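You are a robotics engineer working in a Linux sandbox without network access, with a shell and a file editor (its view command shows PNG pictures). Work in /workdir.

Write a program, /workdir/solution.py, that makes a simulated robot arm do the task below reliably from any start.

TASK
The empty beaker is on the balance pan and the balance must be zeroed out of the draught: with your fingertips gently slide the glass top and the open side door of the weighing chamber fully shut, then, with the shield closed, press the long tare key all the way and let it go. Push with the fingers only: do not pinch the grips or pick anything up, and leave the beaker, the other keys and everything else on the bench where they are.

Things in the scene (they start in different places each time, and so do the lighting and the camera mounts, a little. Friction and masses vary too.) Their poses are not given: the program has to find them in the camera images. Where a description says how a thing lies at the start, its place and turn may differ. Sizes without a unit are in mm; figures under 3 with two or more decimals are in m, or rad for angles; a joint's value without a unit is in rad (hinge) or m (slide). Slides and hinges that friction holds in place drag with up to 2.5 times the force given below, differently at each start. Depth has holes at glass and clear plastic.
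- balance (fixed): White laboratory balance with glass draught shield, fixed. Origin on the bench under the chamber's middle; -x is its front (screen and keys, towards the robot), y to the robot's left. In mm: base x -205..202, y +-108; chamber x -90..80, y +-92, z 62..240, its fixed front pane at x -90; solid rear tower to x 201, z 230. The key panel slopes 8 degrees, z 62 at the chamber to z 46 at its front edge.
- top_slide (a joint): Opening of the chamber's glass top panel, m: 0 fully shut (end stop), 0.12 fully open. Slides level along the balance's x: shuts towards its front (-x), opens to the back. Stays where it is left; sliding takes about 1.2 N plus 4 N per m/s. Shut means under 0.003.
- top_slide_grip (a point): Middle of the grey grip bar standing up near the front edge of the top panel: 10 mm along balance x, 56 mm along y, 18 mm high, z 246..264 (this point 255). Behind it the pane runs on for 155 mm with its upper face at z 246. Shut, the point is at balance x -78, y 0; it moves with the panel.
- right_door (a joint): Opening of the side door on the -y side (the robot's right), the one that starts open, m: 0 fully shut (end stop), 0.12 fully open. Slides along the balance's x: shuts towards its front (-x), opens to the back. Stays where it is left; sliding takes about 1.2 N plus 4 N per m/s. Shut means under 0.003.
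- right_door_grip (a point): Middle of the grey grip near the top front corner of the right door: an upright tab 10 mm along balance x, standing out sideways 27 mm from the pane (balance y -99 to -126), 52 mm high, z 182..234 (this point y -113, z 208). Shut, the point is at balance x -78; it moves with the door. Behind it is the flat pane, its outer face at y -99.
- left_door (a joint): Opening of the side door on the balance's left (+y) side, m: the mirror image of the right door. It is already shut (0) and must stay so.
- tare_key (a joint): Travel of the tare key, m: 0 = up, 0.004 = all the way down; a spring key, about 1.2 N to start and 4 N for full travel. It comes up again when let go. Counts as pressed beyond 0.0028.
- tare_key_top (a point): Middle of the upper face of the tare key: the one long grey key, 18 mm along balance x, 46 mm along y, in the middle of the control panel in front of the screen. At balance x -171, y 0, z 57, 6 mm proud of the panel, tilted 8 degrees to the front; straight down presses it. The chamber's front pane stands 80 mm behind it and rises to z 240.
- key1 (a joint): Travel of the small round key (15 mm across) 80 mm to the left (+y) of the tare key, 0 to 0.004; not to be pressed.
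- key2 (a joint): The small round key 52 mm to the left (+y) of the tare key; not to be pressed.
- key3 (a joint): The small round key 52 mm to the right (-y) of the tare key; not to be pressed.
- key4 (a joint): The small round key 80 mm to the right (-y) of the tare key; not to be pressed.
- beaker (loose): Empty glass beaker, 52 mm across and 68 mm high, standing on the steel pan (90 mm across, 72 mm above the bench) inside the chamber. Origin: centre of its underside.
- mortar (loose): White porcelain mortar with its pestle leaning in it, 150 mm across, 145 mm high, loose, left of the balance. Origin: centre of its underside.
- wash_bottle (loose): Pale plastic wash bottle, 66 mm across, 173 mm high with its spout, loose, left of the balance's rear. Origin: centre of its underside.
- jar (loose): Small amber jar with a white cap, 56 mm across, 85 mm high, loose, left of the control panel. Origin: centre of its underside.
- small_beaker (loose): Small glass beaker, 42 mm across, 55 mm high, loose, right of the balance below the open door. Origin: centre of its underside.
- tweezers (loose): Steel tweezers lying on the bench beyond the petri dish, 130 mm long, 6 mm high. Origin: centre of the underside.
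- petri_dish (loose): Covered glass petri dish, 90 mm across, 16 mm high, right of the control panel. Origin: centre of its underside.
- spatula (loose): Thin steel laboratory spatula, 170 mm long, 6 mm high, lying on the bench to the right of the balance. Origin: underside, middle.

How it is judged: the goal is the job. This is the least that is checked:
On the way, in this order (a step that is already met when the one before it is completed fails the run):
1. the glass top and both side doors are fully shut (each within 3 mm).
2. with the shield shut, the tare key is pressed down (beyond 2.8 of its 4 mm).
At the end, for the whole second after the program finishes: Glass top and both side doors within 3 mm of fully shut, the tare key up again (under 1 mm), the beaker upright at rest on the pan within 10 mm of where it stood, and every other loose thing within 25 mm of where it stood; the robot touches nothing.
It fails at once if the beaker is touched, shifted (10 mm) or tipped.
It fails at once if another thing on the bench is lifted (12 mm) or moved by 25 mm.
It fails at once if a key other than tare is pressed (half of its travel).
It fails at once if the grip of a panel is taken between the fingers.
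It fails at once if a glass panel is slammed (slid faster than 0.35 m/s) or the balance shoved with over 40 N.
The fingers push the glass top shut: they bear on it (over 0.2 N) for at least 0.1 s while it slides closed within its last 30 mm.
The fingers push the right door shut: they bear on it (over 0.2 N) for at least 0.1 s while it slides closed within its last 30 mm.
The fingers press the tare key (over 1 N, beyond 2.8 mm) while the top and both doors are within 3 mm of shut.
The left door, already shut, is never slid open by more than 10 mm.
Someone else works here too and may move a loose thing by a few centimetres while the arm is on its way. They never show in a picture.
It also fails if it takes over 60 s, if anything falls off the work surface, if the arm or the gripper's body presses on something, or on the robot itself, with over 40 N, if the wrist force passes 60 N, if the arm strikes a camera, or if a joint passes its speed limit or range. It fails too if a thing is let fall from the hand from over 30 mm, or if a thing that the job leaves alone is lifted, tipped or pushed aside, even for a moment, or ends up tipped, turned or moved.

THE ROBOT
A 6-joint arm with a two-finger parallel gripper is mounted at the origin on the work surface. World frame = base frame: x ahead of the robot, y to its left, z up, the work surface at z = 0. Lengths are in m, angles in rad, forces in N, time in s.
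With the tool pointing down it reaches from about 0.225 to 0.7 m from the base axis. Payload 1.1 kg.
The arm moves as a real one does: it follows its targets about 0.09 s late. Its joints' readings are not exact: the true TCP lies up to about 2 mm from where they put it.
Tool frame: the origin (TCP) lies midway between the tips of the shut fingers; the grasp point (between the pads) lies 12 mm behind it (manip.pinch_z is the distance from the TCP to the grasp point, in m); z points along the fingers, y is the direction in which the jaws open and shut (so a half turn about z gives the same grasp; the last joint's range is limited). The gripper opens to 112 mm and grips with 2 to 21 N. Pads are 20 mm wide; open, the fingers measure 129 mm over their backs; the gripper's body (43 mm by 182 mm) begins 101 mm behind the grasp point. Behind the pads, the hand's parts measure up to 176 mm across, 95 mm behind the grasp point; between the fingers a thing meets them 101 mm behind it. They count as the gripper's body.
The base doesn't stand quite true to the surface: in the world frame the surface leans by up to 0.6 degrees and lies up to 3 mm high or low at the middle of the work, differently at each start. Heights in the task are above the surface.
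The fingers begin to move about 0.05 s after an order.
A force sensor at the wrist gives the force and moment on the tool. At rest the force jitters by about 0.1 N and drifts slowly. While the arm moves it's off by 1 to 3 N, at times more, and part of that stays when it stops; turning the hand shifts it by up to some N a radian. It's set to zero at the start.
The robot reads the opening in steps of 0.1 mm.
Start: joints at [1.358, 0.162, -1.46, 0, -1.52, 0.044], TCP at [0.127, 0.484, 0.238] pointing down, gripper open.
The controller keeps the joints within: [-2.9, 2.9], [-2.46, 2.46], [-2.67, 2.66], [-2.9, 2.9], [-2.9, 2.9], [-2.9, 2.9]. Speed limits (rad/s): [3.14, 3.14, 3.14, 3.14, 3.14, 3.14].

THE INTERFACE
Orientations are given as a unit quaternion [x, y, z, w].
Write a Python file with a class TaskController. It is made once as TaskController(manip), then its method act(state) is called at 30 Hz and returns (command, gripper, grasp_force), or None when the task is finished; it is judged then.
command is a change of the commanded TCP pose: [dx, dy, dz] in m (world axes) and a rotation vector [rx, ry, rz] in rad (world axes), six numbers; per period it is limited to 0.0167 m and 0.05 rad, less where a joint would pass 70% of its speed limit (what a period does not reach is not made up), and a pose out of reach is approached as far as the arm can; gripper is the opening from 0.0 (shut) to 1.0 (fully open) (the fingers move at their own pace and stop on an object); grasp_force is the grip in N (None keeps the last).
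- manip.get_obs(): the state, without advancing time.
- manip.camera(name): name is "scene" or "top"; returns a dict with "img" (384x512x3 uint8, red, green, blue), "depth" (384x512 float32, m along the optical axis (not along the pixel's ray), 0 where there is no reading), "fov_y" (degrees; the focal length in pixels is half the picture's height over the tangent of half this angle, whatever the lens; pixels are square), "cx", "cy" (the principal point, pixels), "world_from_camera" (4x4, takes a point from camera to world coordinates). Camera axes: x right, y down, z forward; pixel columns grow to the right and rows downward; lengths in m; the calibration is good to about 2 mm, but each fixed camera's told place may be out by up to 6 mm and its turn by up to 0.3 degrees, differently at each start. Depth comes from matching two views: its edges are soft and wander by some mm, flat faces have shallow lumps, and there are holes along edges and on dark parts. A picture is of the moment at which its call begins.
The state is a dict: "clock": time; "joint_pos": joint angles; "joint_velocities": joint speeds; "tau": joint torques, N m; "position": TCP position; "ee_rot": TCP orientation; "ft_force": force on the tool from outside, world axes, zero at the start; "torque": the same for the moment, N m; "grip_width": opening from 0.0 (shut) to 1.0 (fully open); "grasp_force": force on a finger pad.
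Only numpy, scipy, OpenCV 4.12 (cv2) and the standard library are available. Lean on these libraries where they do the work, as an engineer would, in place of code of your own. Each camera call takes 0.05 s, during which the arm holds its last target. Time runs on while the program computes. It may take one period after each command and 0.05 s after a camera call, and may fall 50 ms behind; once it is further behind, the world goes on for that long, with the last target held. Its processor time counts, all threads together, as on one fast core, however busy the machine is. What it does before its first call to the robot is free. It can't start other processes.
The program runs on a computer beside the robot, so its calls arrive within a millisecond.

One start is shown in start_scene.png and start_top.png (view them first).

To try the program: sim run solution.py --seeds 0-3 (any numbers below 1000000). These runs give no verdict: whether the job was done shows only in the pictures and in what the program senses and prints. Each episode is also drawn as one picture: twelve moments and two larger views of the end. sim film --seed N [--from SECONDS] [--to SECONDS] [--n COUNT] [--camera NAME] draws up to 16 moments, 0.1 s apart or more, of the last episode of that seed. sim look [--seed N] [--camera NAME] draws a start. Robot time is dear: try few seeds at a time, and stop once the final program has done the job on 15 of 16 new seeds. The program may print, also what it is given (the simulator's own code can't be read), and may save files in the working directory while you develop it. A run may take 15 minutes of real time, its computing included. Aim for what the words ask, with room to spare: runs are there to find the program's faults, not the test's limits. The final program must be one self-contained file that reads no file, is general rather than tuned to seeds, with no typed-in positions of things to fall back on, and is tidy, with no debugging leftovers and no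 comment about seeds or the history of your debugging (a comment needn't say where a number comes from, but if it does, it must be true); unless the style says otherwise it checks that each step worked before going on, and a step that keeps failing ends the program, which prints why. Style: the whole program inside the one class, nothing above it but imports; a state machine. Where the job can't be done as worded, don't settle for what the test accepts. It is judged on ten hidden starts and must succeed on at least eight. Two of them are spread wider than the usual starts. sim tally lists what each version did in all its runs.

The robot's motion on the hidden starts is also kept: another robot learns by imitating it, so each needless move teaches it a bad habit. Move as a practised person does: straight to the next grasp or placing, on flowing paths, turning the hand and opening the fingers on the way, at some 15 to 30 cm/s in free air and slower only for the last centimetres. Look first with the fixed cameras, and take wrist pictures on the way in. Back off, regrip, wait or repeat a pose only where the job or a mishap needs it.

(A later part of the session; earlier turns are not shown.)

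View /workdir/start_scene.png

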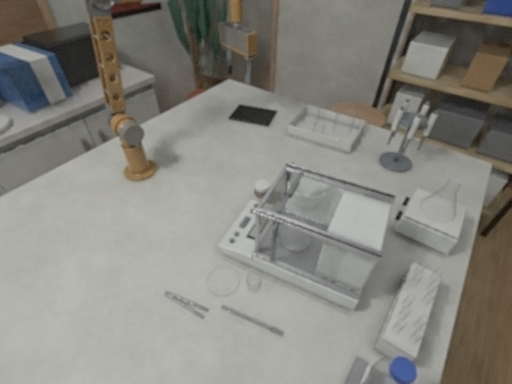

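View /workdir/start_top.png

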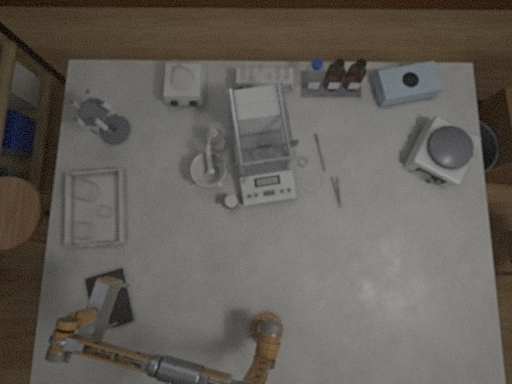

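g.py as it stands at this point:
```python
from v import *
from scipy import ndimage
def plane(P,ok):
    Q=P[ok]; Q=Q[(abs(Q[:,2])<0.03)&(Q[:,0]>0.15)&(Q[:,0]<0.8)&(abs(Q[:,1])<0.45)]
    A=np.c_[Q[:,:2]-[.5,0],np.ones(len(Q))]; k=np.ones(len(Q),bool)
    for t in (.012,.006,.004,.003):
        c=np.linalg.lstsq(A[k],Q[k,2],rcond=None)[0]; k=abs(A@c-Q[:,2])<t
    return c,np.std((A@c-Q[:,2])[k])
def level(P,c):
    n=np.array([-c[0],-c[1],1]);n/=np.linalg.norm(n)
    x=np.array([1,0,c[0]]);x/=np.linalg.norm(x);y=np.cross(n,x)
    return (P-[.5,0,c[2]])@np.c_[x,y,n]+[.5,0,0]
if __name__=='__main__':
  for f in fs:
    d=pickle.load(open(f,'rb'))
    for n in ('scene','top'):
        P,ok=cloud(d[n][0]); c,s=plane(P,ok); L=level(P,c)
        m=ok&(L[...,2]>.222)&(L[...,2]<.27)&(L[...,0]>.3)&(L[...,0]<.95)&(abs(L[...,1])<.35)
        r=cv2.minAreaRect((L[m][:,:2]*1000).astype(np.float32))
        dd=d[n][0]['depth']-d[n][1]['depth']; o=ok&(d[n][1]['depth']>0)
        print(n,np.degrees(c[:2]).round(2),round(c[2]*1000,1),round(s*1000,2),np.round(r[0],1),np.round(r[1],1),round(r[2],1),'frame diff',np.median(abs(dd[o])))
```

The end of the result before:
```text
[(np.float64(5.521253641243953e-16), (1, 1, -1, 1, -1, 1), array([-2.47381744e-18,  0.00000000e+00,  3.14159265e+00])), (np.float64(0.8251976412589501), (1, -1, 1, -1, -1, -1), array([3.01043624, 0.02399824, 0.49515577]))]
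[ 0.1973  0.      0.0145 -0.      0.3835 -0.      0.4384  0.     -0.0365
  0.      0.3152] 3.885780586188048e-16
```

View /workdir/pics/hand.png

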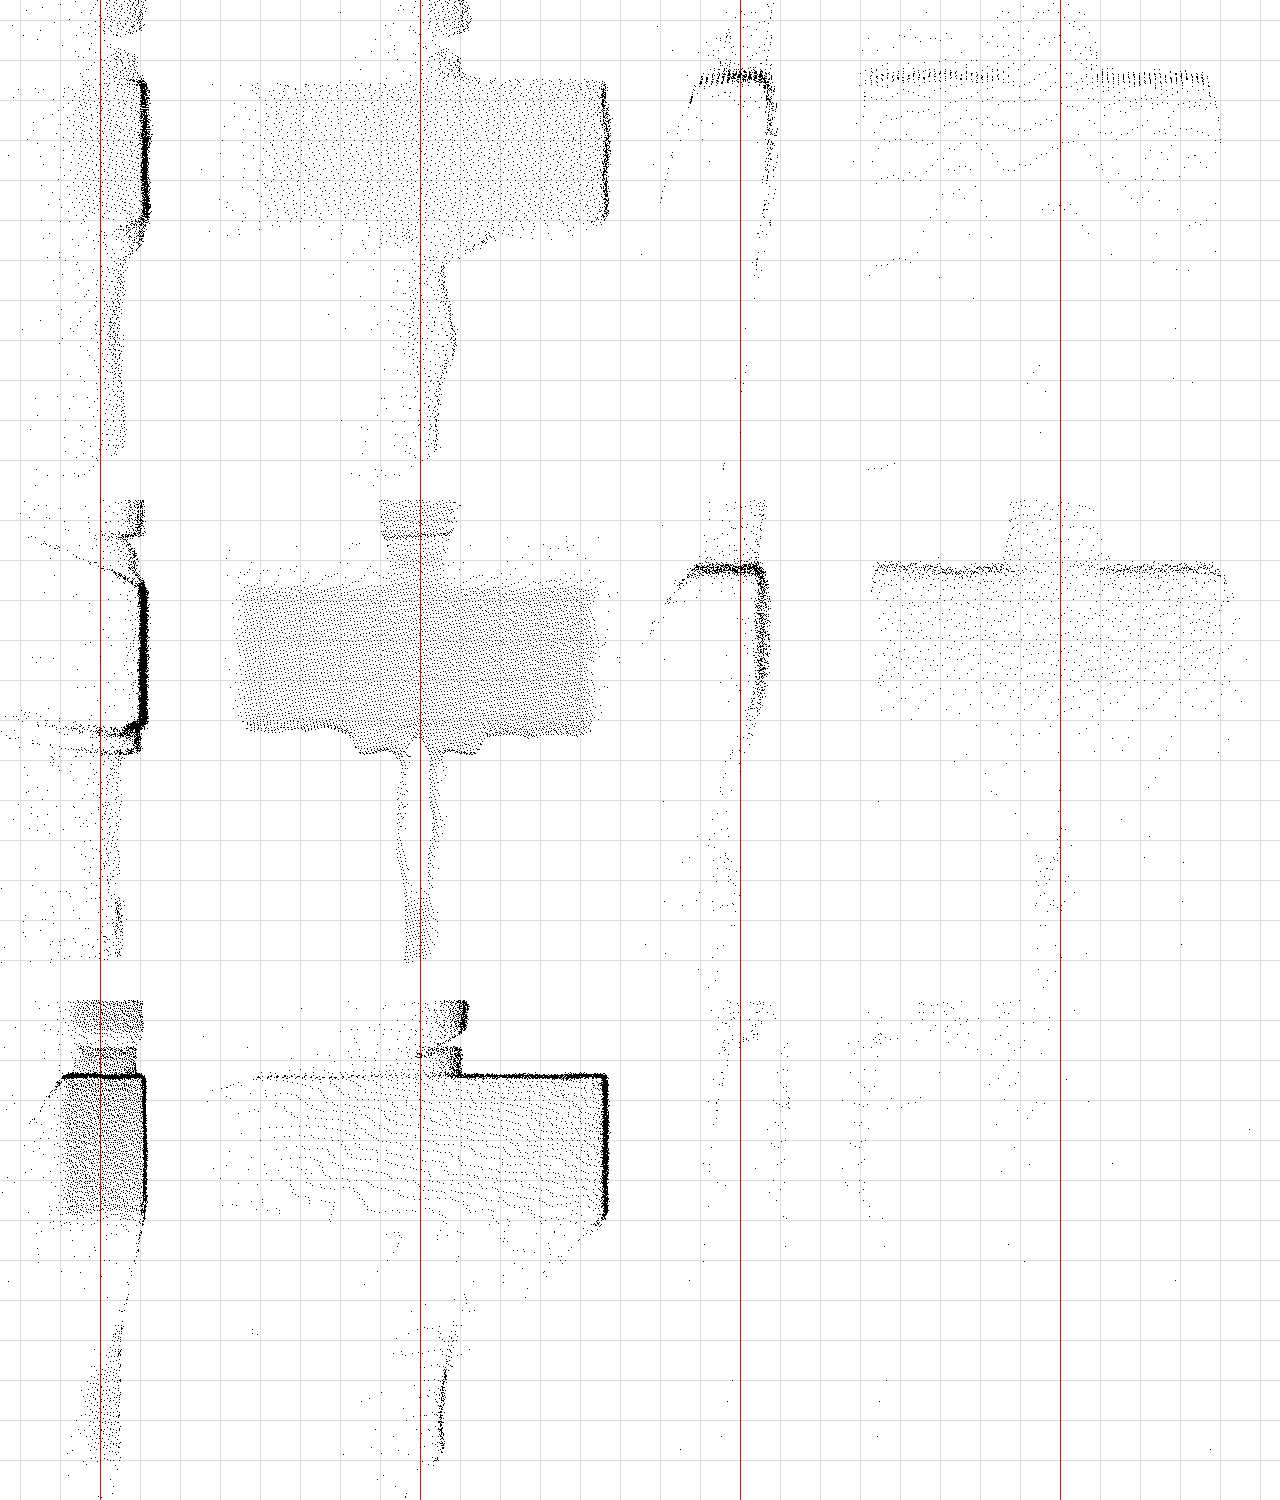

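```bash
cd /workdir; cat > o.py <<'E'
from g import *
from scipy.optimize import least_squares
def toB(L,p):
    c,s=np.cos(p[2]),np.sin(p[2]);q=L-[p[0],p[1],0]
    return np.c_[c*q[:,0]+s*q[:,1],-s*q[:,0]+c*q[:,1],q[:,2]]
def box(B,lo,hi):
    lo,hi=np.array(lo)/1e3,np.array(hi)/1e3
    q=abs(B-(lo+hi)/2)-(hi-lo)/2
    return np.linalg.norm(np.maximum(q,0),axis=1)+np.minimum(q.max(1),0)
BX=[((-90,-108,0),(202,108,62)),((-205,-108,0),(-80,108,50)),((80,-92,50),(201,92,230)),((-92,-104,234),(201,-85,243)),((-92,85,234),(201,104,243)),((-92,-100,234),(-84,100,242)),((-92,-94,50),(-84,-86,242)),((-92,86,50),(-84,94,242))]
def sdf(B): return np.min([box(B,*b) for b in BX],0)
def ortho(B,a,b,c,lim,s=2.5):
    im=np.full((int((lim[3]-lim[2])*s),int((lim[1]-lim[0])*s),3),255,np.uint8)
    for g in range(-240,280,20):
        col=(0,0,255) if g==0 else (150,150,150) if g%100==0 else (225,225,225)
        cv2.line(im,(int((g-lim[0])*s),0),(int((g-lim[0])*s),9999),col);cv2.line(im,(0,int((lim[3]-g)*s)),(9999,int((lim[3]-g)*s)),col)
    u=((B[:,a]-lim[0])*s).astype(int);v=((lim[3]-B[:,b])*s).astype(int)
    k=(u>=0)&(v>=0)&(u<im.shape[1])&(v<im.shape[0])
    col=cv2.applyColorMap(np.clip(c*255,0,255).astype(np.uint8)[:,None],cv2.COLORMAP_TURBO)[:,0]
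    im[v[k],u[k]]=col[k]*.8;return im
if __name__=='__main__':
 for n in('scene','top'):
  A=[]
  for f,p0 in zip(fs,[(.705,.03,-.23),(.68,.02,0),(.655,.215,.22),(.645,-.045,-.3)]):
    d=pickle.load(open(f,'rb'));LL=[]
    for cc in d[n]:
        P,ok=cloud(cc); c,s=plane(P,ok); LL.append(level(P,c)[ok])
    L=np.vstack(LL);p=p0
    for it in range(3):
        B=toB(L,p);k=(abs(sdf(B))<.02/(it+1))&(B[:,2]>.012)
        p=least_squares(lambda p:sdf(toB(L[k],p)),p,loss='cauchy',f_scale=.002).x
    print(n,p.round(4));B=toB(L,p)*1000;A.append(B[(abs(B[:,0])<230)&(abs(B[:,1])<135)&(B[:,2]>6)])
  B=np.vstack(A)
  H=B[B[:,2]>170]
  im=np.vstack([np.hstack([ortho(B,0,2,(B[:,1]+135)/270,(-230,230,0,280)),ortho(B[B[:,0]>-100],1,2,(B[B[:,0]>-100,0]+100)/300,(-140,140,0,280))]),
   np.hstack([ortho(H,0,1,(H[:,2]-200)/70,(-230,230,-140,140)),ortho(B[B[:,2]<170],0,1,B[B[:,2]<170,2]/170,(-230,50,-140,140))])])
  cv2.imwrite(f'pics/o_{n}.png',im)
E
python3 o.py
```

View /workdir/pics/o_scene.png

View /workdir/pics/o_top.png

```text
scene [ 0.7055  0.0328 -0.202 ]
scene [0.6864 0.0252 0.0488]
scene [0.6625 0.214  0.2247]
scene [ 0.6448 -0.0502 -0.2438]
top [ 0.7114  0.0288 -0.2168]
top [0.6835 0.0229 0.0387]
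top [0.6535 0.2273 0.2254]
top [ 0.6506 -0.0475 -0.2574]
```

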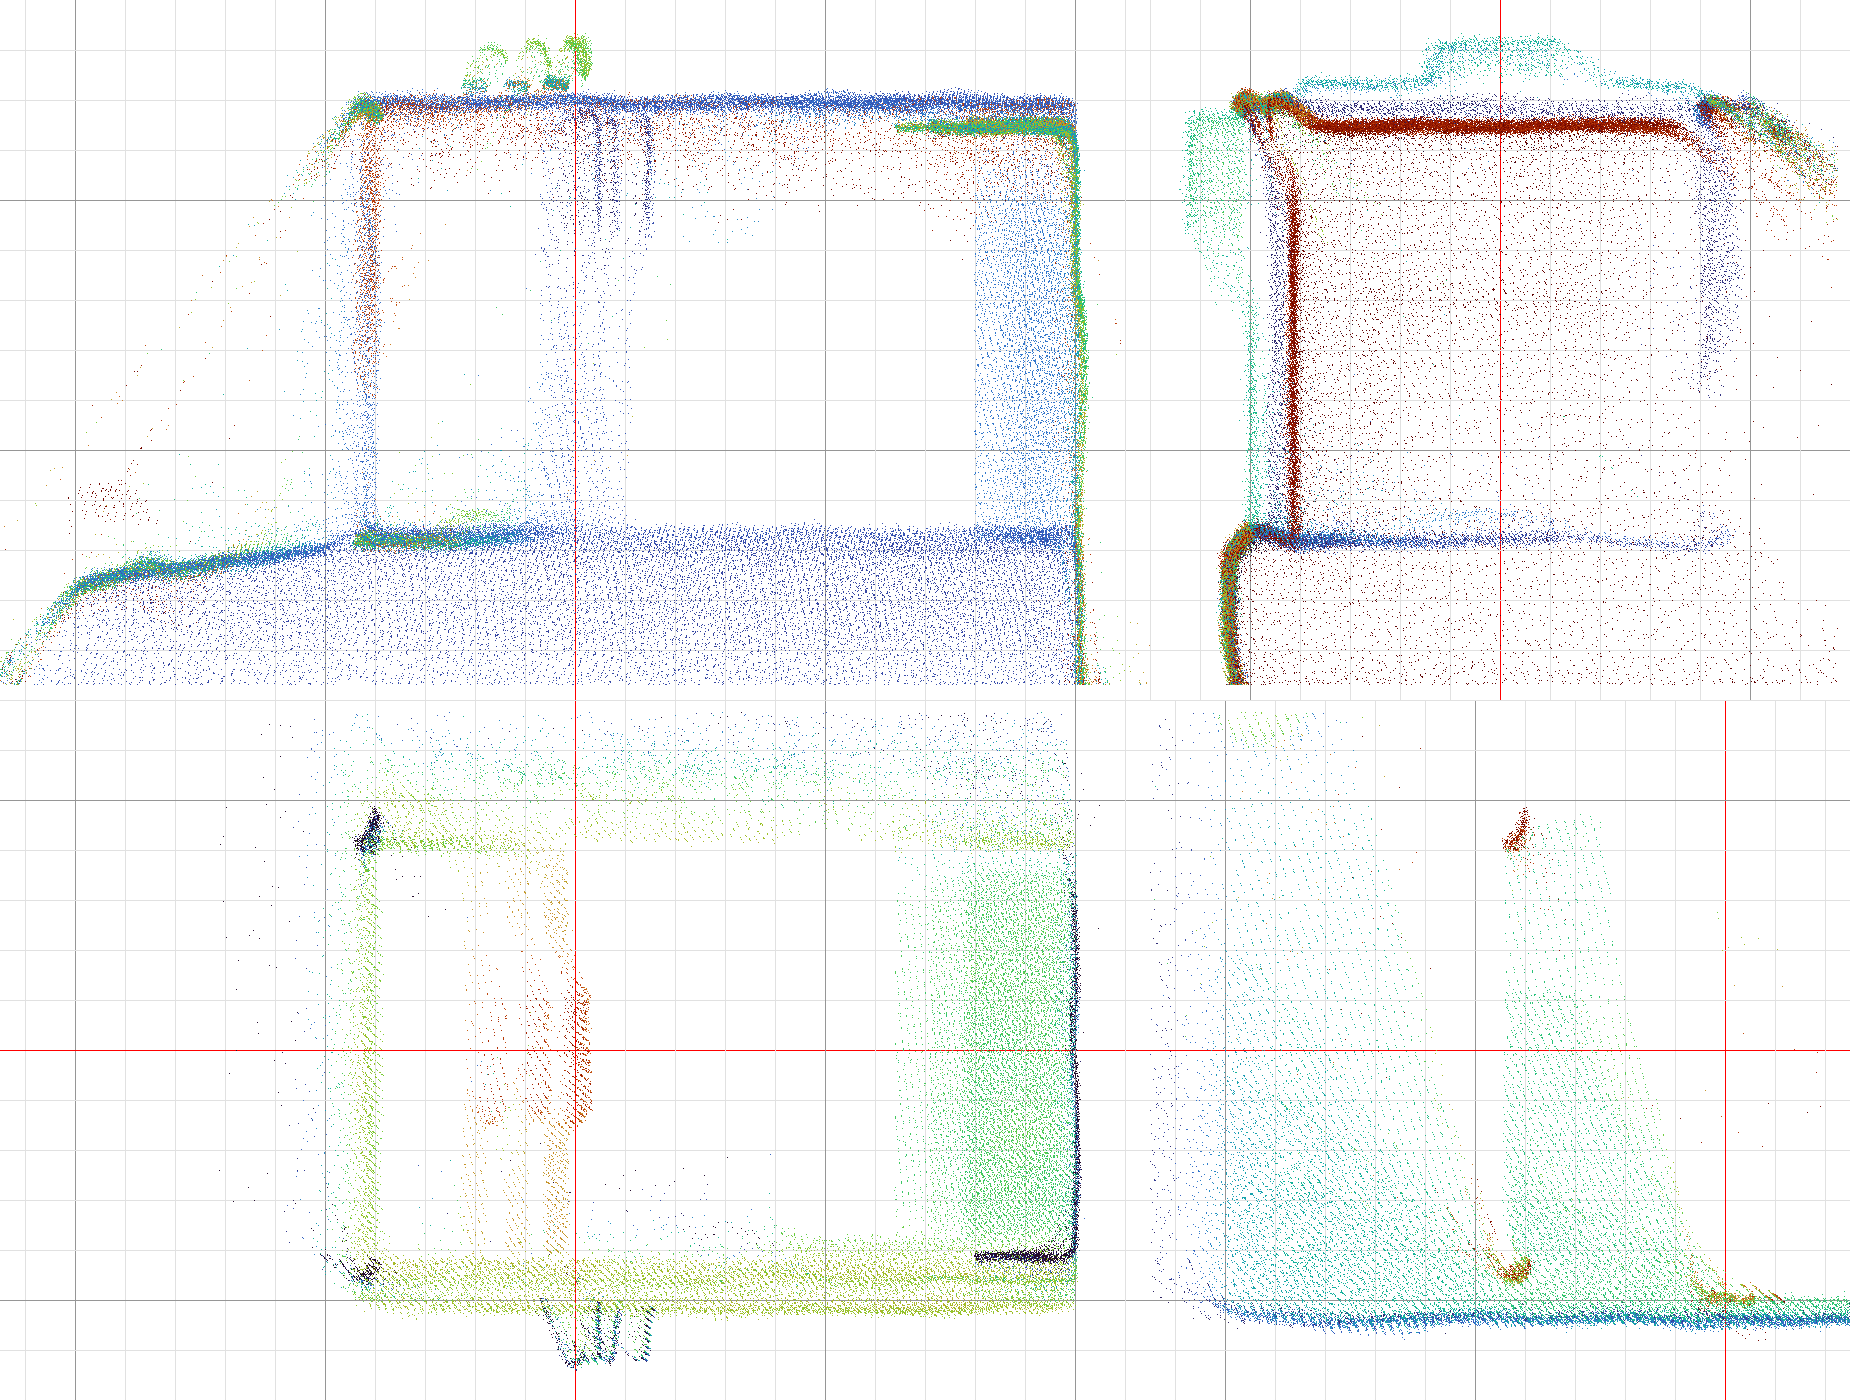

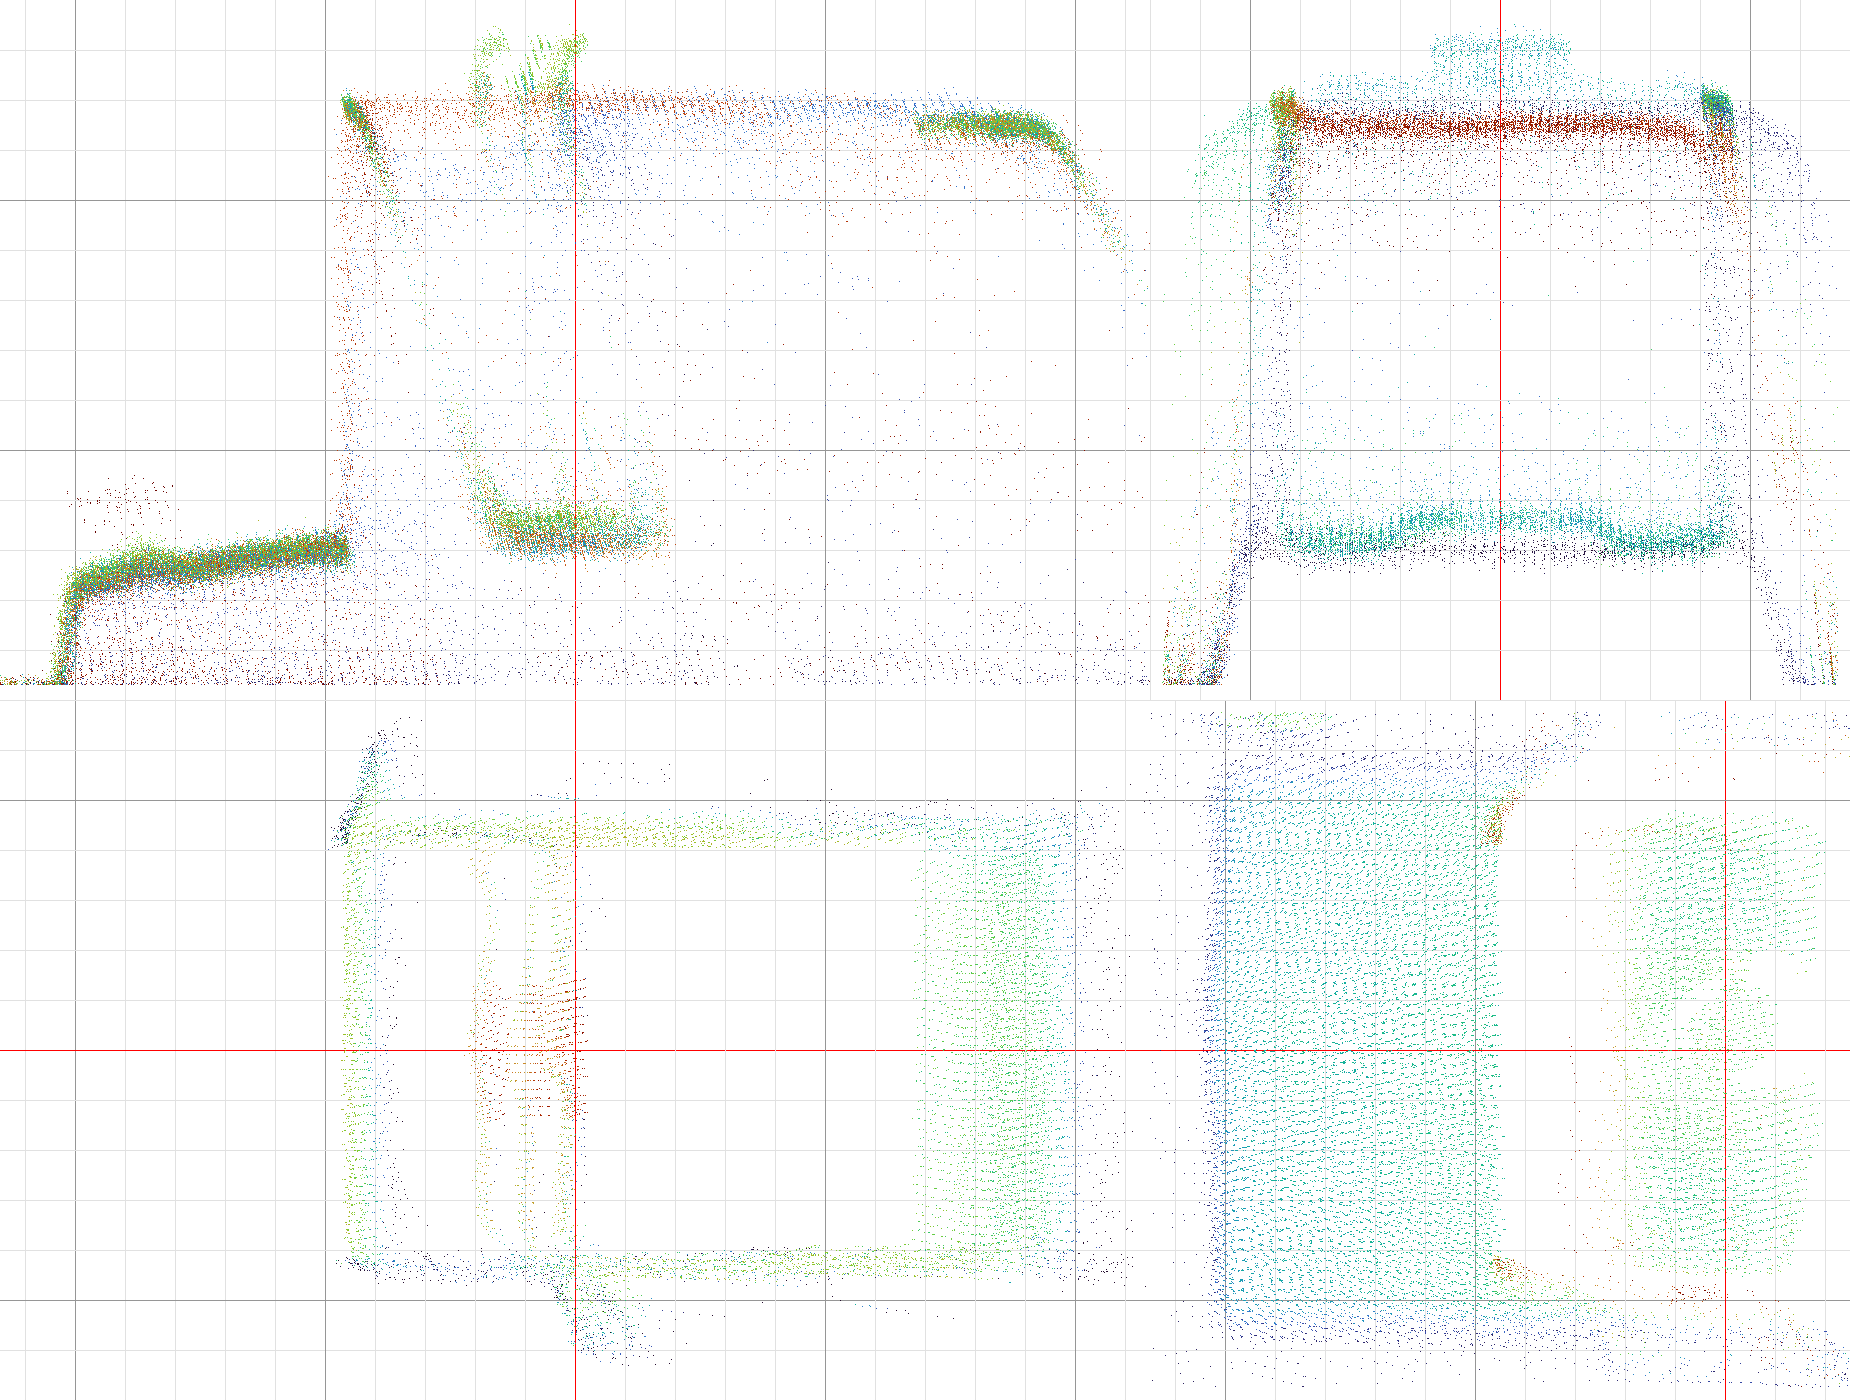

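```bash
cd /workdir; sed -i '/print/d;/for n in (.scene.,.top.):$/{x;s/^/x/;/xx/{x;d};x}' grab.py; sed -i 's/range(3)/range(2)/' grab.py; cat grab.py; sim run grab.py --seeds 4-17 | tail -2; python3 g.py | cut -c1-80
```

```text
import numpy as np, pickle, time, os
class TaskController:
    def __init__(s, manip):
        s.m=manip
    def act(s, st):
        d={'st':st}
        for n in ('scene','top'):
            d[n]=[s.m.camera(n) for _ in range(2)]
        k=len(os.listdir('/workdir/data'))
        pickle.dump(d,open('/workdir/data/g_%d.pkl'%time.time_ns(),'wb'))
        return None
  peaks (forces smoothed over 0.04 s; joint_speed as a share of its limit): {'wrist_N': 0.01, 'joint_speed': 0.0}
14 run
scene [0.14 0.7 ] -5.0 1.42 [752.7  22.2] [249.9 305.4] 78.4 frame diff 0.002403
top [0.34 0.43] 4.6 1.65 [761.8  12.1] [220.9 293.5] 75.6 frame diff 0.003674984
scene [0.67 0.09] -3.4 1.43 [737.4  27.5] [292.6 248.7] 2.9 frame diff 0.0024424
top [ 0.5  -0.07] 1.5 1.66 [731.5  20.2] [216.3 296.9] 86.0 frame diff 0.0035431
scene [-0.4  0.1] 0.5 1.42 [712.4 224.8] [291.3 251.9] 13.4 frame diff 0.0023871
top [-0.54  0.29] -5.7 1.65 [704. 234.] [290.3 226.8] 12.2 frame diff 0.00355207
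scene [-0.24  0.52] 11.7 1.43 [694.6 -65.2] [242.1 303.1] 74.5 frame diff 0.0024
top [0.02 0.39] 6.3 1.64 [693.7 -65.9] [217.2 298.3] 68.8 frame diff 0.003529787
scene [-0.46 -0.04] 4.9 1.43 [735.3 101.6] [258.9 304. ] 77.0 frame diff 0.00244
top [-0.44 -0.02] -4.6 1.64 [737.8  86.2] [223.1 304.2] 72.5 frame diff 0.003732
scene [-0.15  0.34] 0.8 1.42 [674.7 165.6] [255.4 300.8] 83.6 frame diff 0.00242
top [-0.01  0.57] -6.1 1.65 [674.2 165.3] [230.5 286.6] 82.1 frame diff 0.003604
scene [0.12 0.5 ] 1.4 1.4 [621. 210.] [253.8 306. ] 84.4 frame diff 0.0023337603
top [0.48 0.42] -0.6 1.65 [623.8 204.9] [231.  291.2] 82.8 frame diff 0.00357234
scene [-0.27  0.13] 2.5 1.44 [ 661.4 -113.8] [243.6 302.3] 86.2 frame diff 0.002
top [-0.35 -0.21] 3.8 1.64 [ 659.7 -111.7] [235.5 287.8] 86.6 frame diff 0.00347
scene [-0.03 -0.26] -6.5 1.42 [731.3 100.1] [300.8 254.5] 9.0 frame diff 0.00242
top [-0.1 -0. ] -1.6 1.66 [725.6  87. ] [303.3 219.3] 1.2 frame diff 0.003488719
scene [-0.29  0.07] 1.5 1.43 [657.6  36.3] [297.9 247.8] 7.9 frame diff 0.002440
top [-0.28 -0.22] -1.0 1.64 [664.1  28.6] [295.  213.9] 2.6 frame diff 0.0037305
scene [-0.22  0.32] 3.3 1.43 [714.9 -56.7] [250.  304.9] 78.2 frame diff 0.00239
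top [-0.42  0.41] 7.8 1.64 [703.5 -66.9] [212.9 287. ] 75.8 frame diff 0.0035980
scene [ 0.11 -0.23] -2.8 1.42 [643.2 121. ] [252.3 302.9] 76.5 frame diff 0.0023
top [ 0.13 -0.22] -6.9 1.65 [642.8 122.3] [225.2 290.5] 76.2 frame diff 0.003668
scene [ 0.62 -0.42] -7.4 1.41 [689.2 175.5] [252.6 303.9] 81.0 frame diff 0.0024
top [ 0.49 -0.04] 2.6 1.65 [685.2 169.3] [214.8 298.2] 74.6 frame diff 0.0036235
scene [0.33 0.04] 2.2 1.43 [726.   70.5] [296.4 248.2] 10.2 frame diff 0.0024551
top [ 0.21 -0.28] -2.2 1.66 [723.4  72.9] [291.4 229.6] 8.5 frame diff 0.0035247
scene [-0.15  0.06] -2.1 1.44 [726.2  97.8] [258.7 300.6] 84.0 frame diff 0.0024
top [-0.12  0.21] 2.8 1.66 [733.5  96.1] [229.9 287.8] 83.2 frame diff 0.0035459
scene [0.14 0.63] -5.1 1.42 [675.4  79.4] [260.8 304.2] 79.5 frame diff 0.002477
top [-0.07  0.55] -4.1 1.65 [673.3  68.7] [220.3 291.9] 76.1 frame diff 0.003684
scene [-0.09 -0.06] 0.5 1.43 [650. -83.] [247.5 304. ] 83.5 frame diff 0.0025180
top [-0.09 -0.38] 4.7 1.64 [640.9 -96.8] [212.9 302.6] 79.1 frame diff 0.0036911
scene [0.26 0.41] -3.2 1.44 [728.5 -17. ] [253.7 300.2] 87.0 frame diff 0.002519
top [0.02 0.55] -1.9 1.64 [718.3 -18.3] [223.5 288.2] 85.0 frame diff 0.00355279
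```

```bash
cd /workdir; cat > solution.py <<'E'
from collections import deque

import cv2
import numpy as np
from scipy.optimize import least_squares
from scipy.spatial.transform import Rotation, Slerp


class TaskController:
    """Slides the balance's glass top and side door shut with shut fingers, then presses tare.

    States: look -> (reach -> slide) for each open panel -> reach -> press -> release -> done.
    A step that fails leads to withdraw -> look; one that keeps failing ends the program.
    Lengths are in m. Paths are laid out in the balance's frame: x to its rear, y to its left.
    """

    PERIOD = 1 / 30
    MAX_TRIES = 3

    # The balance's opaque parts as boxes (low corner, high corner); the key panel is added apart.
    BALANCE_BOXES = 1e-3 * np.array([
        [(-90, -108, 0), (202, 108, 63)],       # base
        [(80, -83, 0), (201, 83, 230)],         # tower
        [(-90, -105, 232), (200, -81, 240)],    # right rail
        [(-90, 81, 232), (200, 105, 240)],      # left rail
        [(-90, -92, 232), (-80, 92, 240)],      # front bar
        [(-90, -92, 0), (-80, -82, 240)],       # right post
        [(-90, 82, 0), (-80, 92, 240)],         # left post
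    ])
    PANEL_BOX = 1e-3 * np.array([(-205, -108, 0), (-80, 108, 63)])
    PANEL_SLOPE = np.radians(8)
    FRAME_SIZE = (0.29, 0.22)       # outline of the rails seen from above
    FRAME_MIDDLE_X = 0.055
    KEY_TOP = np.array([-0.171, 0.0, 0.057])
    KEY_TRAVEL = 0.004
    GRIP_SHUT_X = -0.073            # rear face of either grip when its panel is shut
    # Per panel: the space its grip can be in, the grip's upper edge, the fingertips' track
    # (y and z of their lowest edge) and the hand's outward lean, which clears the rail.
    PANELS = {
        "top": dict(zone=1e-3 * np.array([(-90, -30, 253), (60, 30, 272)]),
                    edge_z=0.264, y=0.0, z=0.2525, lean=0.0),
        "door": dict(zone=1e-3 * np.array([(-90, -132, 192), (60, -111, 230)]),
                     edge_z=0.234, y=-0.119, z=0.216, lean=np.radians(15)),
    }
    CLEAR_Z = 0.295                 # fingertip height that clears the whole balance

    # The robot.
    HAND_BOX = 1e-3 * np.array([(-21.5, -91, -191), (21.5, 91, -113)])    # tool frame
    FINGER_HALF_WIDTH = 0.010
    SHOULDER = np.array([0.0, 0.0, 0.197])
    WRIST_TO_TCP = 0.315
    EASY_REACH = 0.76               # shoulder to wrist with the elbow still well bent
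    LAG = 0.09

    # Motion.
    FREE_SPEED, NEAR_SPEED, SLIDE_SPEED, CREEP_SPEED = 0.28, 0.12, 0.08, 0.015
    ACCELERATION = 0.6
    STANDOFF = 0.018                # gap behind a grip where the fingers come down
    CREEP_ZONE = 0.007              # the slow stretch before an expected stop
    OVERRUN = 0.010                 # how far past an expected stop it is still sought

    # Checks.
    STOP_FORCE, KEY_FORCE, BUMP_FORCE = 7.0, 6.5, 12.0
    STOP_TOLERANCE = 0.006
    SEEN_SHUT = 0.004

    def __init__(self, manip):
        self.manip = manip
        self.state = "look"
        self.job = None             # "top", "door" or "key"
        self.failures = {}
        self.obs = None
        self.forces = deque(maxlen=12)
        self.force_zero = np.zeros(3)

        self.origin = self.axes = None      # the balance's pose as the scene camera has it
        self.openings = {}
        self.camera_error = None            # what to add to that camera's points
        self.shift = np.zeros(3)            # the part of camera_error that is blended in so far
        self.stop_errors = []

        self.position = self.rotation = None        # commanded TCP pose
        self.sent = deque(maxlen=6)
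        self.path = deque()
        self.tilt = 0.0
        self.glanced = False
        self.press_trace = []

    def act(self, state):
        self.obs = state
        if self.position is None:
            self.position = np.array(state["position"])
            self.rotation = Rotation.from_quat(state["ee_rot"])
        self.forces.append(np.array(state["ft_force"]))
        getattr(self, "on_" + self.state)()
        if self.state == "done":
            return None
        return self.next_command(), 0.0, 5.0

    # ------------------------------------------------------------------ states

    def on_look(self):
        """Find the balance and how far its panels are open, then start the first job left."""
        points = np.vstack([self.cloud(self.manip.camera("scene")) for _ in range(2)])
        if self.origin is None and not self.locate_balance(points):
            return self.fail("the balance was not found")
        self.openings = self.measure_openings(points)
        if None in self.openings.values():
            return self.fail("a panel's grip was not seen")
        self.obs = self.manip.get_obs()
        self.position = np.array(self.obs["position"])
        self.rotation = Rotation.from_quat(self.obs["ee_rot"])
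        self.sent.clear()
        self.start_next_job()

    def on_reach(self):
        """Travel to the grip or the key, taking one picture on the way in."""
        if self.bumped():
            return self.fail("the hand met something on its way")
        left = self.path[0][2] if self.path else 0.0
        if self.camera_error is None and left < 0.07:
            self.camera_error = self.measure_camera_error()
            if self.camera_error is None:
                return self.fail("the scene camera could not make out the hand")
        if self.job == "key" and not self.glanced and left < 0.03:
            self.glanced = True
            self.openings = self.measure_openings(self.cloud(self.manip.camera("scene")))
            if not all(gap is not None and gap < self.SEEN_SHUT for gap in self.openings.values()):
                return self.fail("the shield does not look shut")
        if left <= 0.0:
            self.force_zero = np.median(self.forces, axis=0)
            self.press_trace = []
            self.state = "press" if self.job == "key" else "slide"

    def on_slide(self):
        """Push the panel forward until its end stop is felt where it should be."""
        force = self.contact_force()
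        if force[0] > self.STOP_FORCE:
            error = self.tcp()[0] - self.shut_x(self.job)
            if abs(error) > self.STOP_TOLERANCE:
                return self.fail(f"the panel stopped {error * 1e3:.0f} mm from shut")
            self.stop_errors.append(error)
            self.openings[self.job] = 0.0
            self.start_next_job()
        elif np.linalg.norm(force) > self.BUMP_FORCE:
            self.fail("the fingers caught on something while sliding")
        elif not self.path:
            self.fail("no end stop was felt")

    def on_press(self):
        """Push down until the key bottoms out, and check that it gave way before that."""
        force, height = self.contact_force()[2], self.tcp()[2]
        self.press_trace.append((force, height))
        if force > self.KEY_FORCE:
            free_height = min(z for f, z in self.press_trace if f < 1.0 or z == self.press_trace[0][1])
            bottom = self.KEY_TOP[2] - self.KEY_TRAVEL
            if free_height - height < 0.7 * self.KEY_TRAVEL or abs(height - bottom) > self.STOP_TOLERANCE:
                return self.fail("the key did not go all the way down")
            self.follow([(self.commanded() + [-0.005, 0, 0.045], None, self.NEAR_SPEED, 0)])
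            self.state = "release"
        elif not self.path:
            self.fail("the key was not felt")

    def on_release(self):
        """Lift off the key and finish once the fingers are clear of it."""
        if not self.path and self.tcp()[2] > self.KEY_TOP[2] + 0.02:
            print("Shield shut and tare pressed.")
            self.state = "done"

    def on_withdraw(self):
        """After a failed step: get out of the camera's way, then look again or give up."""
        if self.path or np.abs(self.obs["joint_velocities"]).max() > 0.05:
            return
        if max(self.failures.values()) >= self.MAX_TRIES:
            print("Giving up: that step keeps failing.")
            self.state = "done"
        else:
            self.state = "look"

    def fail(self, reason):
        step = self.job or "look"
        self.failures[step] = self.failures.get(step, 0) + 1
        print(f"Step '{step}' failed (try {self.failures[step]} of {self.MAX_TRIES}): {reason}.")
        if self.state != "look":
            here = self.commanded()
            back = here + ([0, 0, 0.005] if self.job == "key" else [0.008, 0, 0.002])
            up = np.r_[back[:2], max(back[2] + 0.01, self.CLEAR_Z)]
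            self.follow([(back, None, self.SLIDE_SPEED, 0.004),
                         (up, None, self.NEAR_SPEED, 0.02),
                         ([self.KEY_TOP[0], 0.03, up[2]], self.hand(self.PANEL_SLOPE), self.FREE_SPEED, 0)])
        self.state = "withdraw"

    # ------------------------------------------------------------------ planning

    def start_next_job(self):
        touching = self.job if self.state == "slide" else None
        self.job = next((name for name in self.PANELS if self.openings[name] > self.SEEN_SHUT), "key")
        here = self.commanded()
        if touching == "top":
            legs = [(here + [0.016, -0.012, 0.008], None, self.NEAR_SPEED, 0.012)]
        elif touching == "door":
            legs = [(here + [0.010, -0.008, 0], None, self.NEAR_SPEED, 0.008)]
        else:
            legs = []
        if self.job == "key":
            self.plan_key(legs, touching)
        else:
            self.plan_panel(legs, touching)
        self.state = "reach"

    def plan_panel(self, legs, touching):
        """Come down behind the grip and run on into the push."""
        panel = self.PANELS[self.job]
        behind = self.GRIP_SHUT_X + self.openings[self.job] + self.STANDOFF
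        self.tilt = self.tilt_to_reach([behind + 0.02, panel["y"], self.CLEAR_Z], panel["lean"])
        hand = self.hand(self.tilt, panel["lean"])
        shut = np.array([self.shut_x(self.job), panel["y"], self.track_z(self.job)])
        down = shut + [self.openings[self.job] + self.STANDOFF, 0, 0]
        rise = (self.PANELS["top"]["edge_z"] + 0.006 if touching else self.CLEAR_Z) - down[2]
        above = down + [0, -rise * np.tan(panel["lean"]), rise]
        if not touching:
            here = self.commanded()
            legs.append((np.r_[0.6 * here[:2] + 0.4 * above[:2], self.CLEAR_Z + 0.01], None, self.FREE_SPEED, 0.2))
        legs += [(above, hand, self.FREE_SPEED, 0.025),
                 (down, hand, self.NEAR_SPEED, 0.010),
                 (down - [0.011, 0, 0], hand, self.SLIDE_SPEED, 0)]
        self.follow(legs, [(shut + [self.CREEP_ZONE, 0, 0], hand, self.SLIDE_SPEED, 0),
                           (shut - [self.OVERRUN, 0, 0], hand, self.CREEP_SPEED, 0)])

    def plan_key(self, legs, touching):
        """Go round the chamber's front corner and down onto the key, fingertips flat on it."""
        hand = self.hand(self.PANEL_SLOPE)
        key = self.KEY_TOP + [np.mean(self.stop_errors or [0.0]), 0, 0]
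        here = self.commanded()
        if touching == "door":
            legs += [(here + [0.008, -0.036, 0], None, self.FREE_SPEED, 0.02),
                     ([-0.135, here[1] - 0.030, here[2] - 0.015], None, self.FREE_SPEED, 0.04)]
        elif touching == "top":
            legs += [([here[0] + 0.012, -0.012, self.CLEAR_Z], None, self.NEAR_SPEED, 0.02),
                     ([key[0], 0, self.CLEAR_Z], None, self.FREE_SPEED, 0.05)]
        else:
            legs.append(([key[0], 0, self.CLEAR_Z], None, self.FREE_SPEED, 0.05))
        legs += [(key + [0, 0, 0.045], hand, self.FREE_SPEED, 0.03),
                 (key + [0, 0, 0.005], hand, self.NEAR_SPEED, 0)]
        self.glanced = False
        self.follow(legs, [(key - [0, 0, self.KEY_TRAVEL + self.OVERRUN], hand, self.CREEP_SPEED, 0)])

    def hand(self, tilt, lean=0.0):
        """Hand orientation: jaws across the balance, fingers tilted to its rear, leaning to its right."""
        return self.axes * Rotation.from_euler("YX", [-tilt, np.pi + lean])

    def tilt_to_reach(self, point, lean):
        """The least tilt of the fingers that brings a point within easy reach."""
        target = self.origin + self.axes.apply(point)
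        for tilt in np.radians(np.arange(10, 41)):
            wrist = target - self.hand(tilt, lean).apply([0, 0, self.WRIST_TO_TCP])
            if np.linalg.norm(wrist - self.SHOULDER) < self.EASY_REACH:
                break
        return tilt

    def track_z(self, name):
        return self.PANELS[name]["z"] + self.FINGER_HALF_WIDTH * np.sin(self.tilt)

    def shut_x(self, name):
        """TCP x at which the tilted fingers bear on the upper edge of the shut panel's grip."""
        overlap = self.PANELS[name]["edge_z"] - self.track_z(name)
        return self.GRIP_SHUT_X + self.FINGER_HALF_WIDTH / np.cos(self.tilt) + overlap * np.tan(self.tilt)

    # ------------------------------------------------------------------ motion

    def follow(self, free_legs, contact_legs=()):
        """Lay out one flowing path through legs of (point, orientation, speed, corner size).

        An orientation of None means that the hand turns on through that point. Each sample of
        the path is (point, orientation, distance left to the end of the free legs).
        """
        legs = list(free_legs) + list(contact_legs)
        corners = np.array([self.commanded()] + [leg[0] for leg in legs], float)
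        ends = np.r_[0, np.cumsum(np.linalg.norm(np.diff(corners, axis=0), axis=1))]
        s = np.linspace(0, ends[-1], int(ends[-1] / 0.0005) + 3)
        points = np.column_stack([np.interp(s, ends, axis) for axis in corners.T])
        for i, leg in enumerate(legs[:-1], 1):
            before, after = ends[i] - ends[i - 1], ends[i + 1] - ends[i]
            size = min(leg[3], 0.6 * before, 0.6 * after)
            if size > 0:
                bend = (corners[i + 1] - corners[i]) / after - (corners[i] - corners[i - 1]) / before
                points += np.outer(np.maximum(size - abs(s - ends[i]), 0) ** 2 / (4 * size), bend)

        steps = np.diff(points, axis=0)
        ds = np.linalg.norm(steps, axis=1)
        curvature = np.linalg.norm(np.diff(steps / ds[:, None], axis=0), axis=1) / ds[1:]
        leg_speed = np.array([leg[2] for leg in legs])[np.searchsorted(ends, s[1:-1]) - 1]
        limit = np.r_[0, np.minimum(leg_speed ** 2, self.ACCELERATION / (curvature + 1e-9)), 0]
        ramp = 2 * self.ACCELERATION * np.r_[0, np.cumsum(ds)]
        speeding_up = np.minimum.accumulate(limit - ramp) + ramp
        slowing_down = np.minimum.accumulate((limit + ramp)[::-1])[::-1] - ramp
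        speed = np.sqrt(np.maximum(np.minimum(speeding_up, slowing_down), 0))
        times = np.r_[0, np.cumsum(2 * ds / (speed[1:] + speed[:-1]))]
        ticks = np.arange(self.PERIOD, times[-1] + self.PERIOD, self.PERIOD)
        samples = np.column_stack([np.interp(ticks, times, axis) for axis in points.T])
        along = np.interp(ticks, times, s)

        turn_end, goal = next(((end, leg[1]) for end, leg in zip(ends[1:], legs) if leg[1] is not None),
                              (ends[-1], self.rotation))
        phase = np.minimum(ticks / np.interp(turn_end, s, times), 1)
        turns = Slerp([0, 1], Rotation.concatenate([self.rotation, goal]))(np.clip(phase ** 2 * (3 - 2 * phase), 0, 1))
        self.path = deque(zip(samples, turns, ends[len(free_legs)] - along))

    def next_command(self):
        """The step from the commanded pose to the path's next sample."""
        if not self.path:
            return np.zeros(6)
        point, turn, _ = self.path.popleft()
        if self.camera_error is not None:
            self.shift += 0.2 * (self.camera_error - self.shift)
        move = self.limited(self.origin + self.shift + self.axes.apply(point) - self.position, 0.016)
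        spin = self.limited((turn * self.rotation.inv()).as_rotvec(), 0.045)
        self.position = self.position + move
        self.rotation = Rotation.from_rotvec(spin) * self.rotation
        return np.r_[move, spin]

    @staticmethod
    def limited(vector, size):
        return vector * min(1.0, size / (np.linalg.norm(vector) + 1e-12))

    def commanded(self):
        return self.axes.apply(self.position - self.origin - self.shift, inverse=True)

    def tcp(self):
        return self.axes.apply(self.obs["position"] - self.origin - self.shift, inverse=True)

    def contact_force(self):
        return self.axes.apply(np.mean(list(self.forces)[-2:], axis=0) - self.force_zero, inverse=True)

    def bumped(self):
        """A high force that is not just the push on the last end stop dying away."""
        now, before = (np.linalg.norm(self.forces[i] - self.force_zero) for i in (-1, 0))
        return now > self.BUMP_FORCE and before < self.STOP_FORCE and False

    # ------------------------------------------------------------------ perception

    @staticmethod
    def cloud(view):
        """World points of a depth picture, without the smeared pixels at depth edges."""
        depth = view["depth"]
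        jump = cv2.morphologyEx(depth, cv2.MORPH_DILATE, np.ones((3, 3))) - depth
        rows, cols = np.nonzero((depth > 0) & (depth < 1.6) & (jump < 0.03))
        focal = depth.shape[0] / 2 / np.tan(np.radians(view["fov_y"]) / 2)
        rays = np.column_stack([(cols - view["cx"]) / focal, (rows - view["cy"]) / focal, np.ones(len(rows))])
        pose = np.asarray(view["world_from_camera"])
        return (rays * depth[rows, cols, None]) @ pose[:3, :3].T + pose[:3, 3]

    @staticmethod
    def box_distance(points, box):
        """Signed distance from points to the surface of an axis-aligned box."""
        excess = np.maximum(box[0] - points, points - box[1])
        return np.linalg.norm(np.maximum(excess, 0), axis=1) + np.minimum(excess.max(axis=1), 0)

    @staticmethod
    def inside(points, box):
        return points[((points > box[0]) & (points < box[1])).all(axis=1)]

    def balance_distance(self, points):
        over_slope = points[:, 2] - 0.062 - (points[:, 0] + 0.090) * np.tan(self.PANEL_SLOPE)
        panel = np.maximum(self.box_distance(points, self.PANEL_BOX), over_slope)
        return np.min([panel] + [self.box_distance(points, box) for box in self.BALANCE_BOXES], axis=0)

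    def locate_balance(self, points):
        """Fit the bench, pick out the rails by their height and outline, then fit the whole shape."""
        near = self.inside(points, [(0.2, -0.6, -0.03), (1.1, 0.6, 0.29)])
        bench = near[near[:, 2] < 0.03][::20]
        if len(bench) < 200:
            return False
        terms = np.column_stack([bench[:, :2], np.ones(len(bench))])
        plane = least_squares(lambda c: terms @ c - bench[:, 2], [0, 0, np.median(bench[:, 2])],
                              loss="cauchy", f_scale=0.002).x
        level = Rotation.from_rotvec([plane[1], -plane[0], 0])
        flat = level.apply(near - [0, 0, plane[2]], inverse=True)
        pose = self.rough_pose(flat)
        if pose is None:
            return False

        def local(cloud, p):
            return Rotation.from_euler("z", p[2]).apply(cloud - [p[0], p[1], 0], inverse=True)

        raised = flat[flat[:, 2] > 0.012]
        raised = raised[np.linalg.norm(raised[:, :2] - pose[:2], axis=1) < 0.27]
        for band, stride in ((0.025, 16), (0.006, 4)):
            some = raised[::stride]
            some = some[abs(self.balance_distance(local(some, pose))) < band]
            if len(some) < 200:
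                return False
            fit = least_squares(lambda p: self.balance_distance(local(some, p)), pose, loss="soft_l1",
                                f_scale=0.001, x_scale=[1, 1, 5], ftol=1e-4, max_nfev=20)
            pose = fit.x
        if np.median(abs(fit.fun)) > 0.002:
            return False
        self.origin = level.apply([pose[0], pose[1], 0]) + [0, 0, plane[2]]
        self.axes = level * Rotation.from_euler("z", pose[2])
        return True

    def rough_pose(self, flat):
        """(x, y, yaw) of the blob at rail height whose outline is most like the rails'."""
        high = flat[abs(flat[:, 2] - 0.238) < 0.012, :2]
        if len(high) < 200:
            return None
        cells = ((high - high.min(axis=0)) / 0.005).astype(int)
        grid = np.zeros(cells.max(axis=0) + 1, np.uint8)
        grid[tuple(cells.T)] = 1
        count, labels = cv2.connectedComponents(cv2.dilate(grid, np.ones((3, 3))))
        best, least = None, 0.08
        for label in range(1, count):
            blob = high[labels[tuple(cells.T)] == label].astype(np.float32)
            middle, sides, angle = cv2.minAreaRect(blob)
            misfit = np.abs(np.sort(sides)[::-1] - self.FRAME_SIZE).max()
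            if misfit < least:
                yaw = np.radians((angle + (90 if sides[1] > sides[0] else 0) + 90) % 180 - 90)
                best = np.r_[middle - self.FRAME_MIDDLE_X * np.array([np.cos(yaw), np.sin(yaw)]), yaw]
                least = misfit
        return best

    def measure_openings(self, points):
        """Each panel's opening from the rear face of its grip; None where the grip is not seen."""
        local = self.axes.apply(points[points[:, 2] > 0.17] - self.origin, inverse=True)
        openings = {}
        for name, panel in self.PANELS.items():
            x = self.inside(local, panel["zone"])[:, 0]
            openings[name] = None
            if len(x) >= 12:
                openings[name] = np.percentile(x[abs(x - np.median(x)) < 0.012], 85) - self.GRIP_SHUT_X
        return openings

    def measure_camera_error(self):
        """The offset that puts the hand's body, as the scene camera sees it, where the arm has it."""
        obs = self.manip.get_obs()
        points = self.cloud(self.manip.camera("scene"))
        tool = Rotation.from_quat(obs["ee_rot"])
        points = tool.apply(points[points[:, 2] > obs["position"][2]] - obs["position"], inverse=True)
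        points = self.inside(points, self.HAND_BOX + [(-0.02, -0.02, -0.02), (0.02, 0.02, -0.015)])
        points = points[abs(points[:, 1]) > 0.035]      # leaves out the wrist flange
        if len(points) < 200:
            return None
        points = points[::len(points) // 1000 + 1]
        fit = least_squares(lambda d: np.r_[self.box_distance(points + d, self.HAND_BOX), 0.3 * d], np.zeros(3),
                            loss="soft_l1", f_scale=0.001, ftol=1e-4, max_nfev=20)
        if np.linalg.norm(fit.x) > 0.02 or np.median(abs(fit.fun)) > 0.002:
            return None
        return tool.apply(fit.x)
E
cat > t1.py <<'E'
import pickle,glob,time,numpy as np
from solution import TaskController as T
np.set_printoptions(suppress=True,linewidth=200)
for f in sorted(glob.glob('data/g_*.pkl')):
    d=pickle.load(open(f,'rb'));c=T(None);t=time.process_time()
    P=np.vstack([c.cloud(v) for v in d['scene'][:2]]);ok=c.locate_balance(P)
    if not ok: print('FAIL');continue
    o=c.measure_openings(P);t=time.process_time()-t
    o1=c.measure_openings(c.cloud(d['scene'][0]))
    L=c.axes.apply(c.cloud(d['scene'][0])-c.origin,inverse=True)
    print((c.origin*1e3).round(1),c.axes.as_euler('xyz',degrees=True).round(2),np.round([o['top']*1e3,o['door']*1e3,o1['top']*1e3,o1['door']*1e3],1),[len(c.inside(L,p['zone'])) for p in c.PANELS.values()],round(t,2), np.degrees(c.tilt_to_reach([o['top']-.035,0,.295],0)).round())
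log,pics=pickle.load(open('data/probe.pkl','rb'))
class M:
    def get_obs(s): return k['st']
    def camera(s,n): return k['scene'][0]
for k in pics:
    t=time.process_time();print(T(M()).measure_camera_error()*1e3,time.process_time()-t)
E
OMP_NUM_THREADS=1 OPENBLAS_NUM_THREADS=1 python3 t1.py
```

```text
[705.   33.2  -4. ] [  0.73   0.01 -11.52] [79.4 84.  79.4 83.7] [95, 60] 0.23 19.0
[683.6  25.4  -1.3] [ 0.03 -0.66  2.73] [64.6 92.2 64.7 91.7] [87, 49] 0.22 12.0
[659.2 213.4  -0.2] [ 0.2   0.37 12.85] [47.6 79.3 47.4 79. ] [53, 47] 0.25 13.0
[644.7 -49.9  10.5] [  0.44   0.36 -13.88] [ 76.  102.7  75.2 102.6] [106, 57] 0.21 11.0
[685.2 110.    3.3] [ -0.15   0.45 -11.85] [77.7 89.1 77.8 88.9] [91, 66] 0.2 19.0
[623.9 171.8   1.8] [ 0.35  0.17 -6.13] [98.  67.6 98.2 67.1] [68, 65] 0.16 13.0
[572.7 214.    3.5] [ 0.52 -0.04 -8.19] [70.4 42.9 69.7 42.4] [65, 49] 0.2 10.0
[ 611.  -107.3    1.7] [ 0.08  0.29 -3.34] [107.9  64.8 107.9  64.3] [128, 78] 0.17 11.0
[680.1  92.1  -7. ] [-0.26  0.08  8.22] [75.7 92.6 75.7 92.5] [87, 47] 0.25 15.0
[606.5  30.7   0.8] [0.08 0.29 8.08] [ 55.3 107.8  55.9 108. ] [80, 54] 0.19 10.0
[665.  -44.6   2.5] [  0.27   0.24 -10.12] [54.6 60.  54.3 59.9] [114, 67] 0.22 10.0
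[594.7 134.7  -3.2] [ -0.2   -0.15 -13.39] [90.6 60.5 90.3 60.9] [81, 74] 0.18 10.0
[638.5 181.9  -7.4] [-0.32 -0.68 -9.3 ] [ 47.  106.   46.9 106.1] [65, 46] 0.2 10.0
[672.8  61.1   3.4] [-0.01 -0.32 10.48] [93.3 56.5 93.4 56.1] [86, 37] 0.21 17.0
[676.  102.6  -2.2] [ 0.06  0.15 -6.73] [93.8 66.2 93.9 66.5] [92, 67] 0.21 18.0
[625.   84.8  -3.6] [  0.68  -0.02 -13.19] [61.  57.4 60.3 57.4] [70, 71] 0.16 10.0
[597.9 -75.5   0.4] [-0.07  0.11 -4.34] [100.9 103.6 101.  103.1] [104, 76] 0.17 10.0
[677.1 -14.3  -2.5] [ 0.44 -0.23 -3.47] [79.1 63.2 78.9 63.2] [117, 64] 0.17 14.0
[-1.6080499   1.8438805   1.64111376] 0.2346798259999998
[-1.67493629  1.07997182 -0.68223219] 0.040647724000000274
[ 3.52343418 -2.53078904 -4.49228942] 0.04498877999999973
[-1.86393169  0.53462161 -0.88985926] 0.047124110000000385
[-2.09746677 -2.08364778  0.23335777] 0.041950457999999635
```

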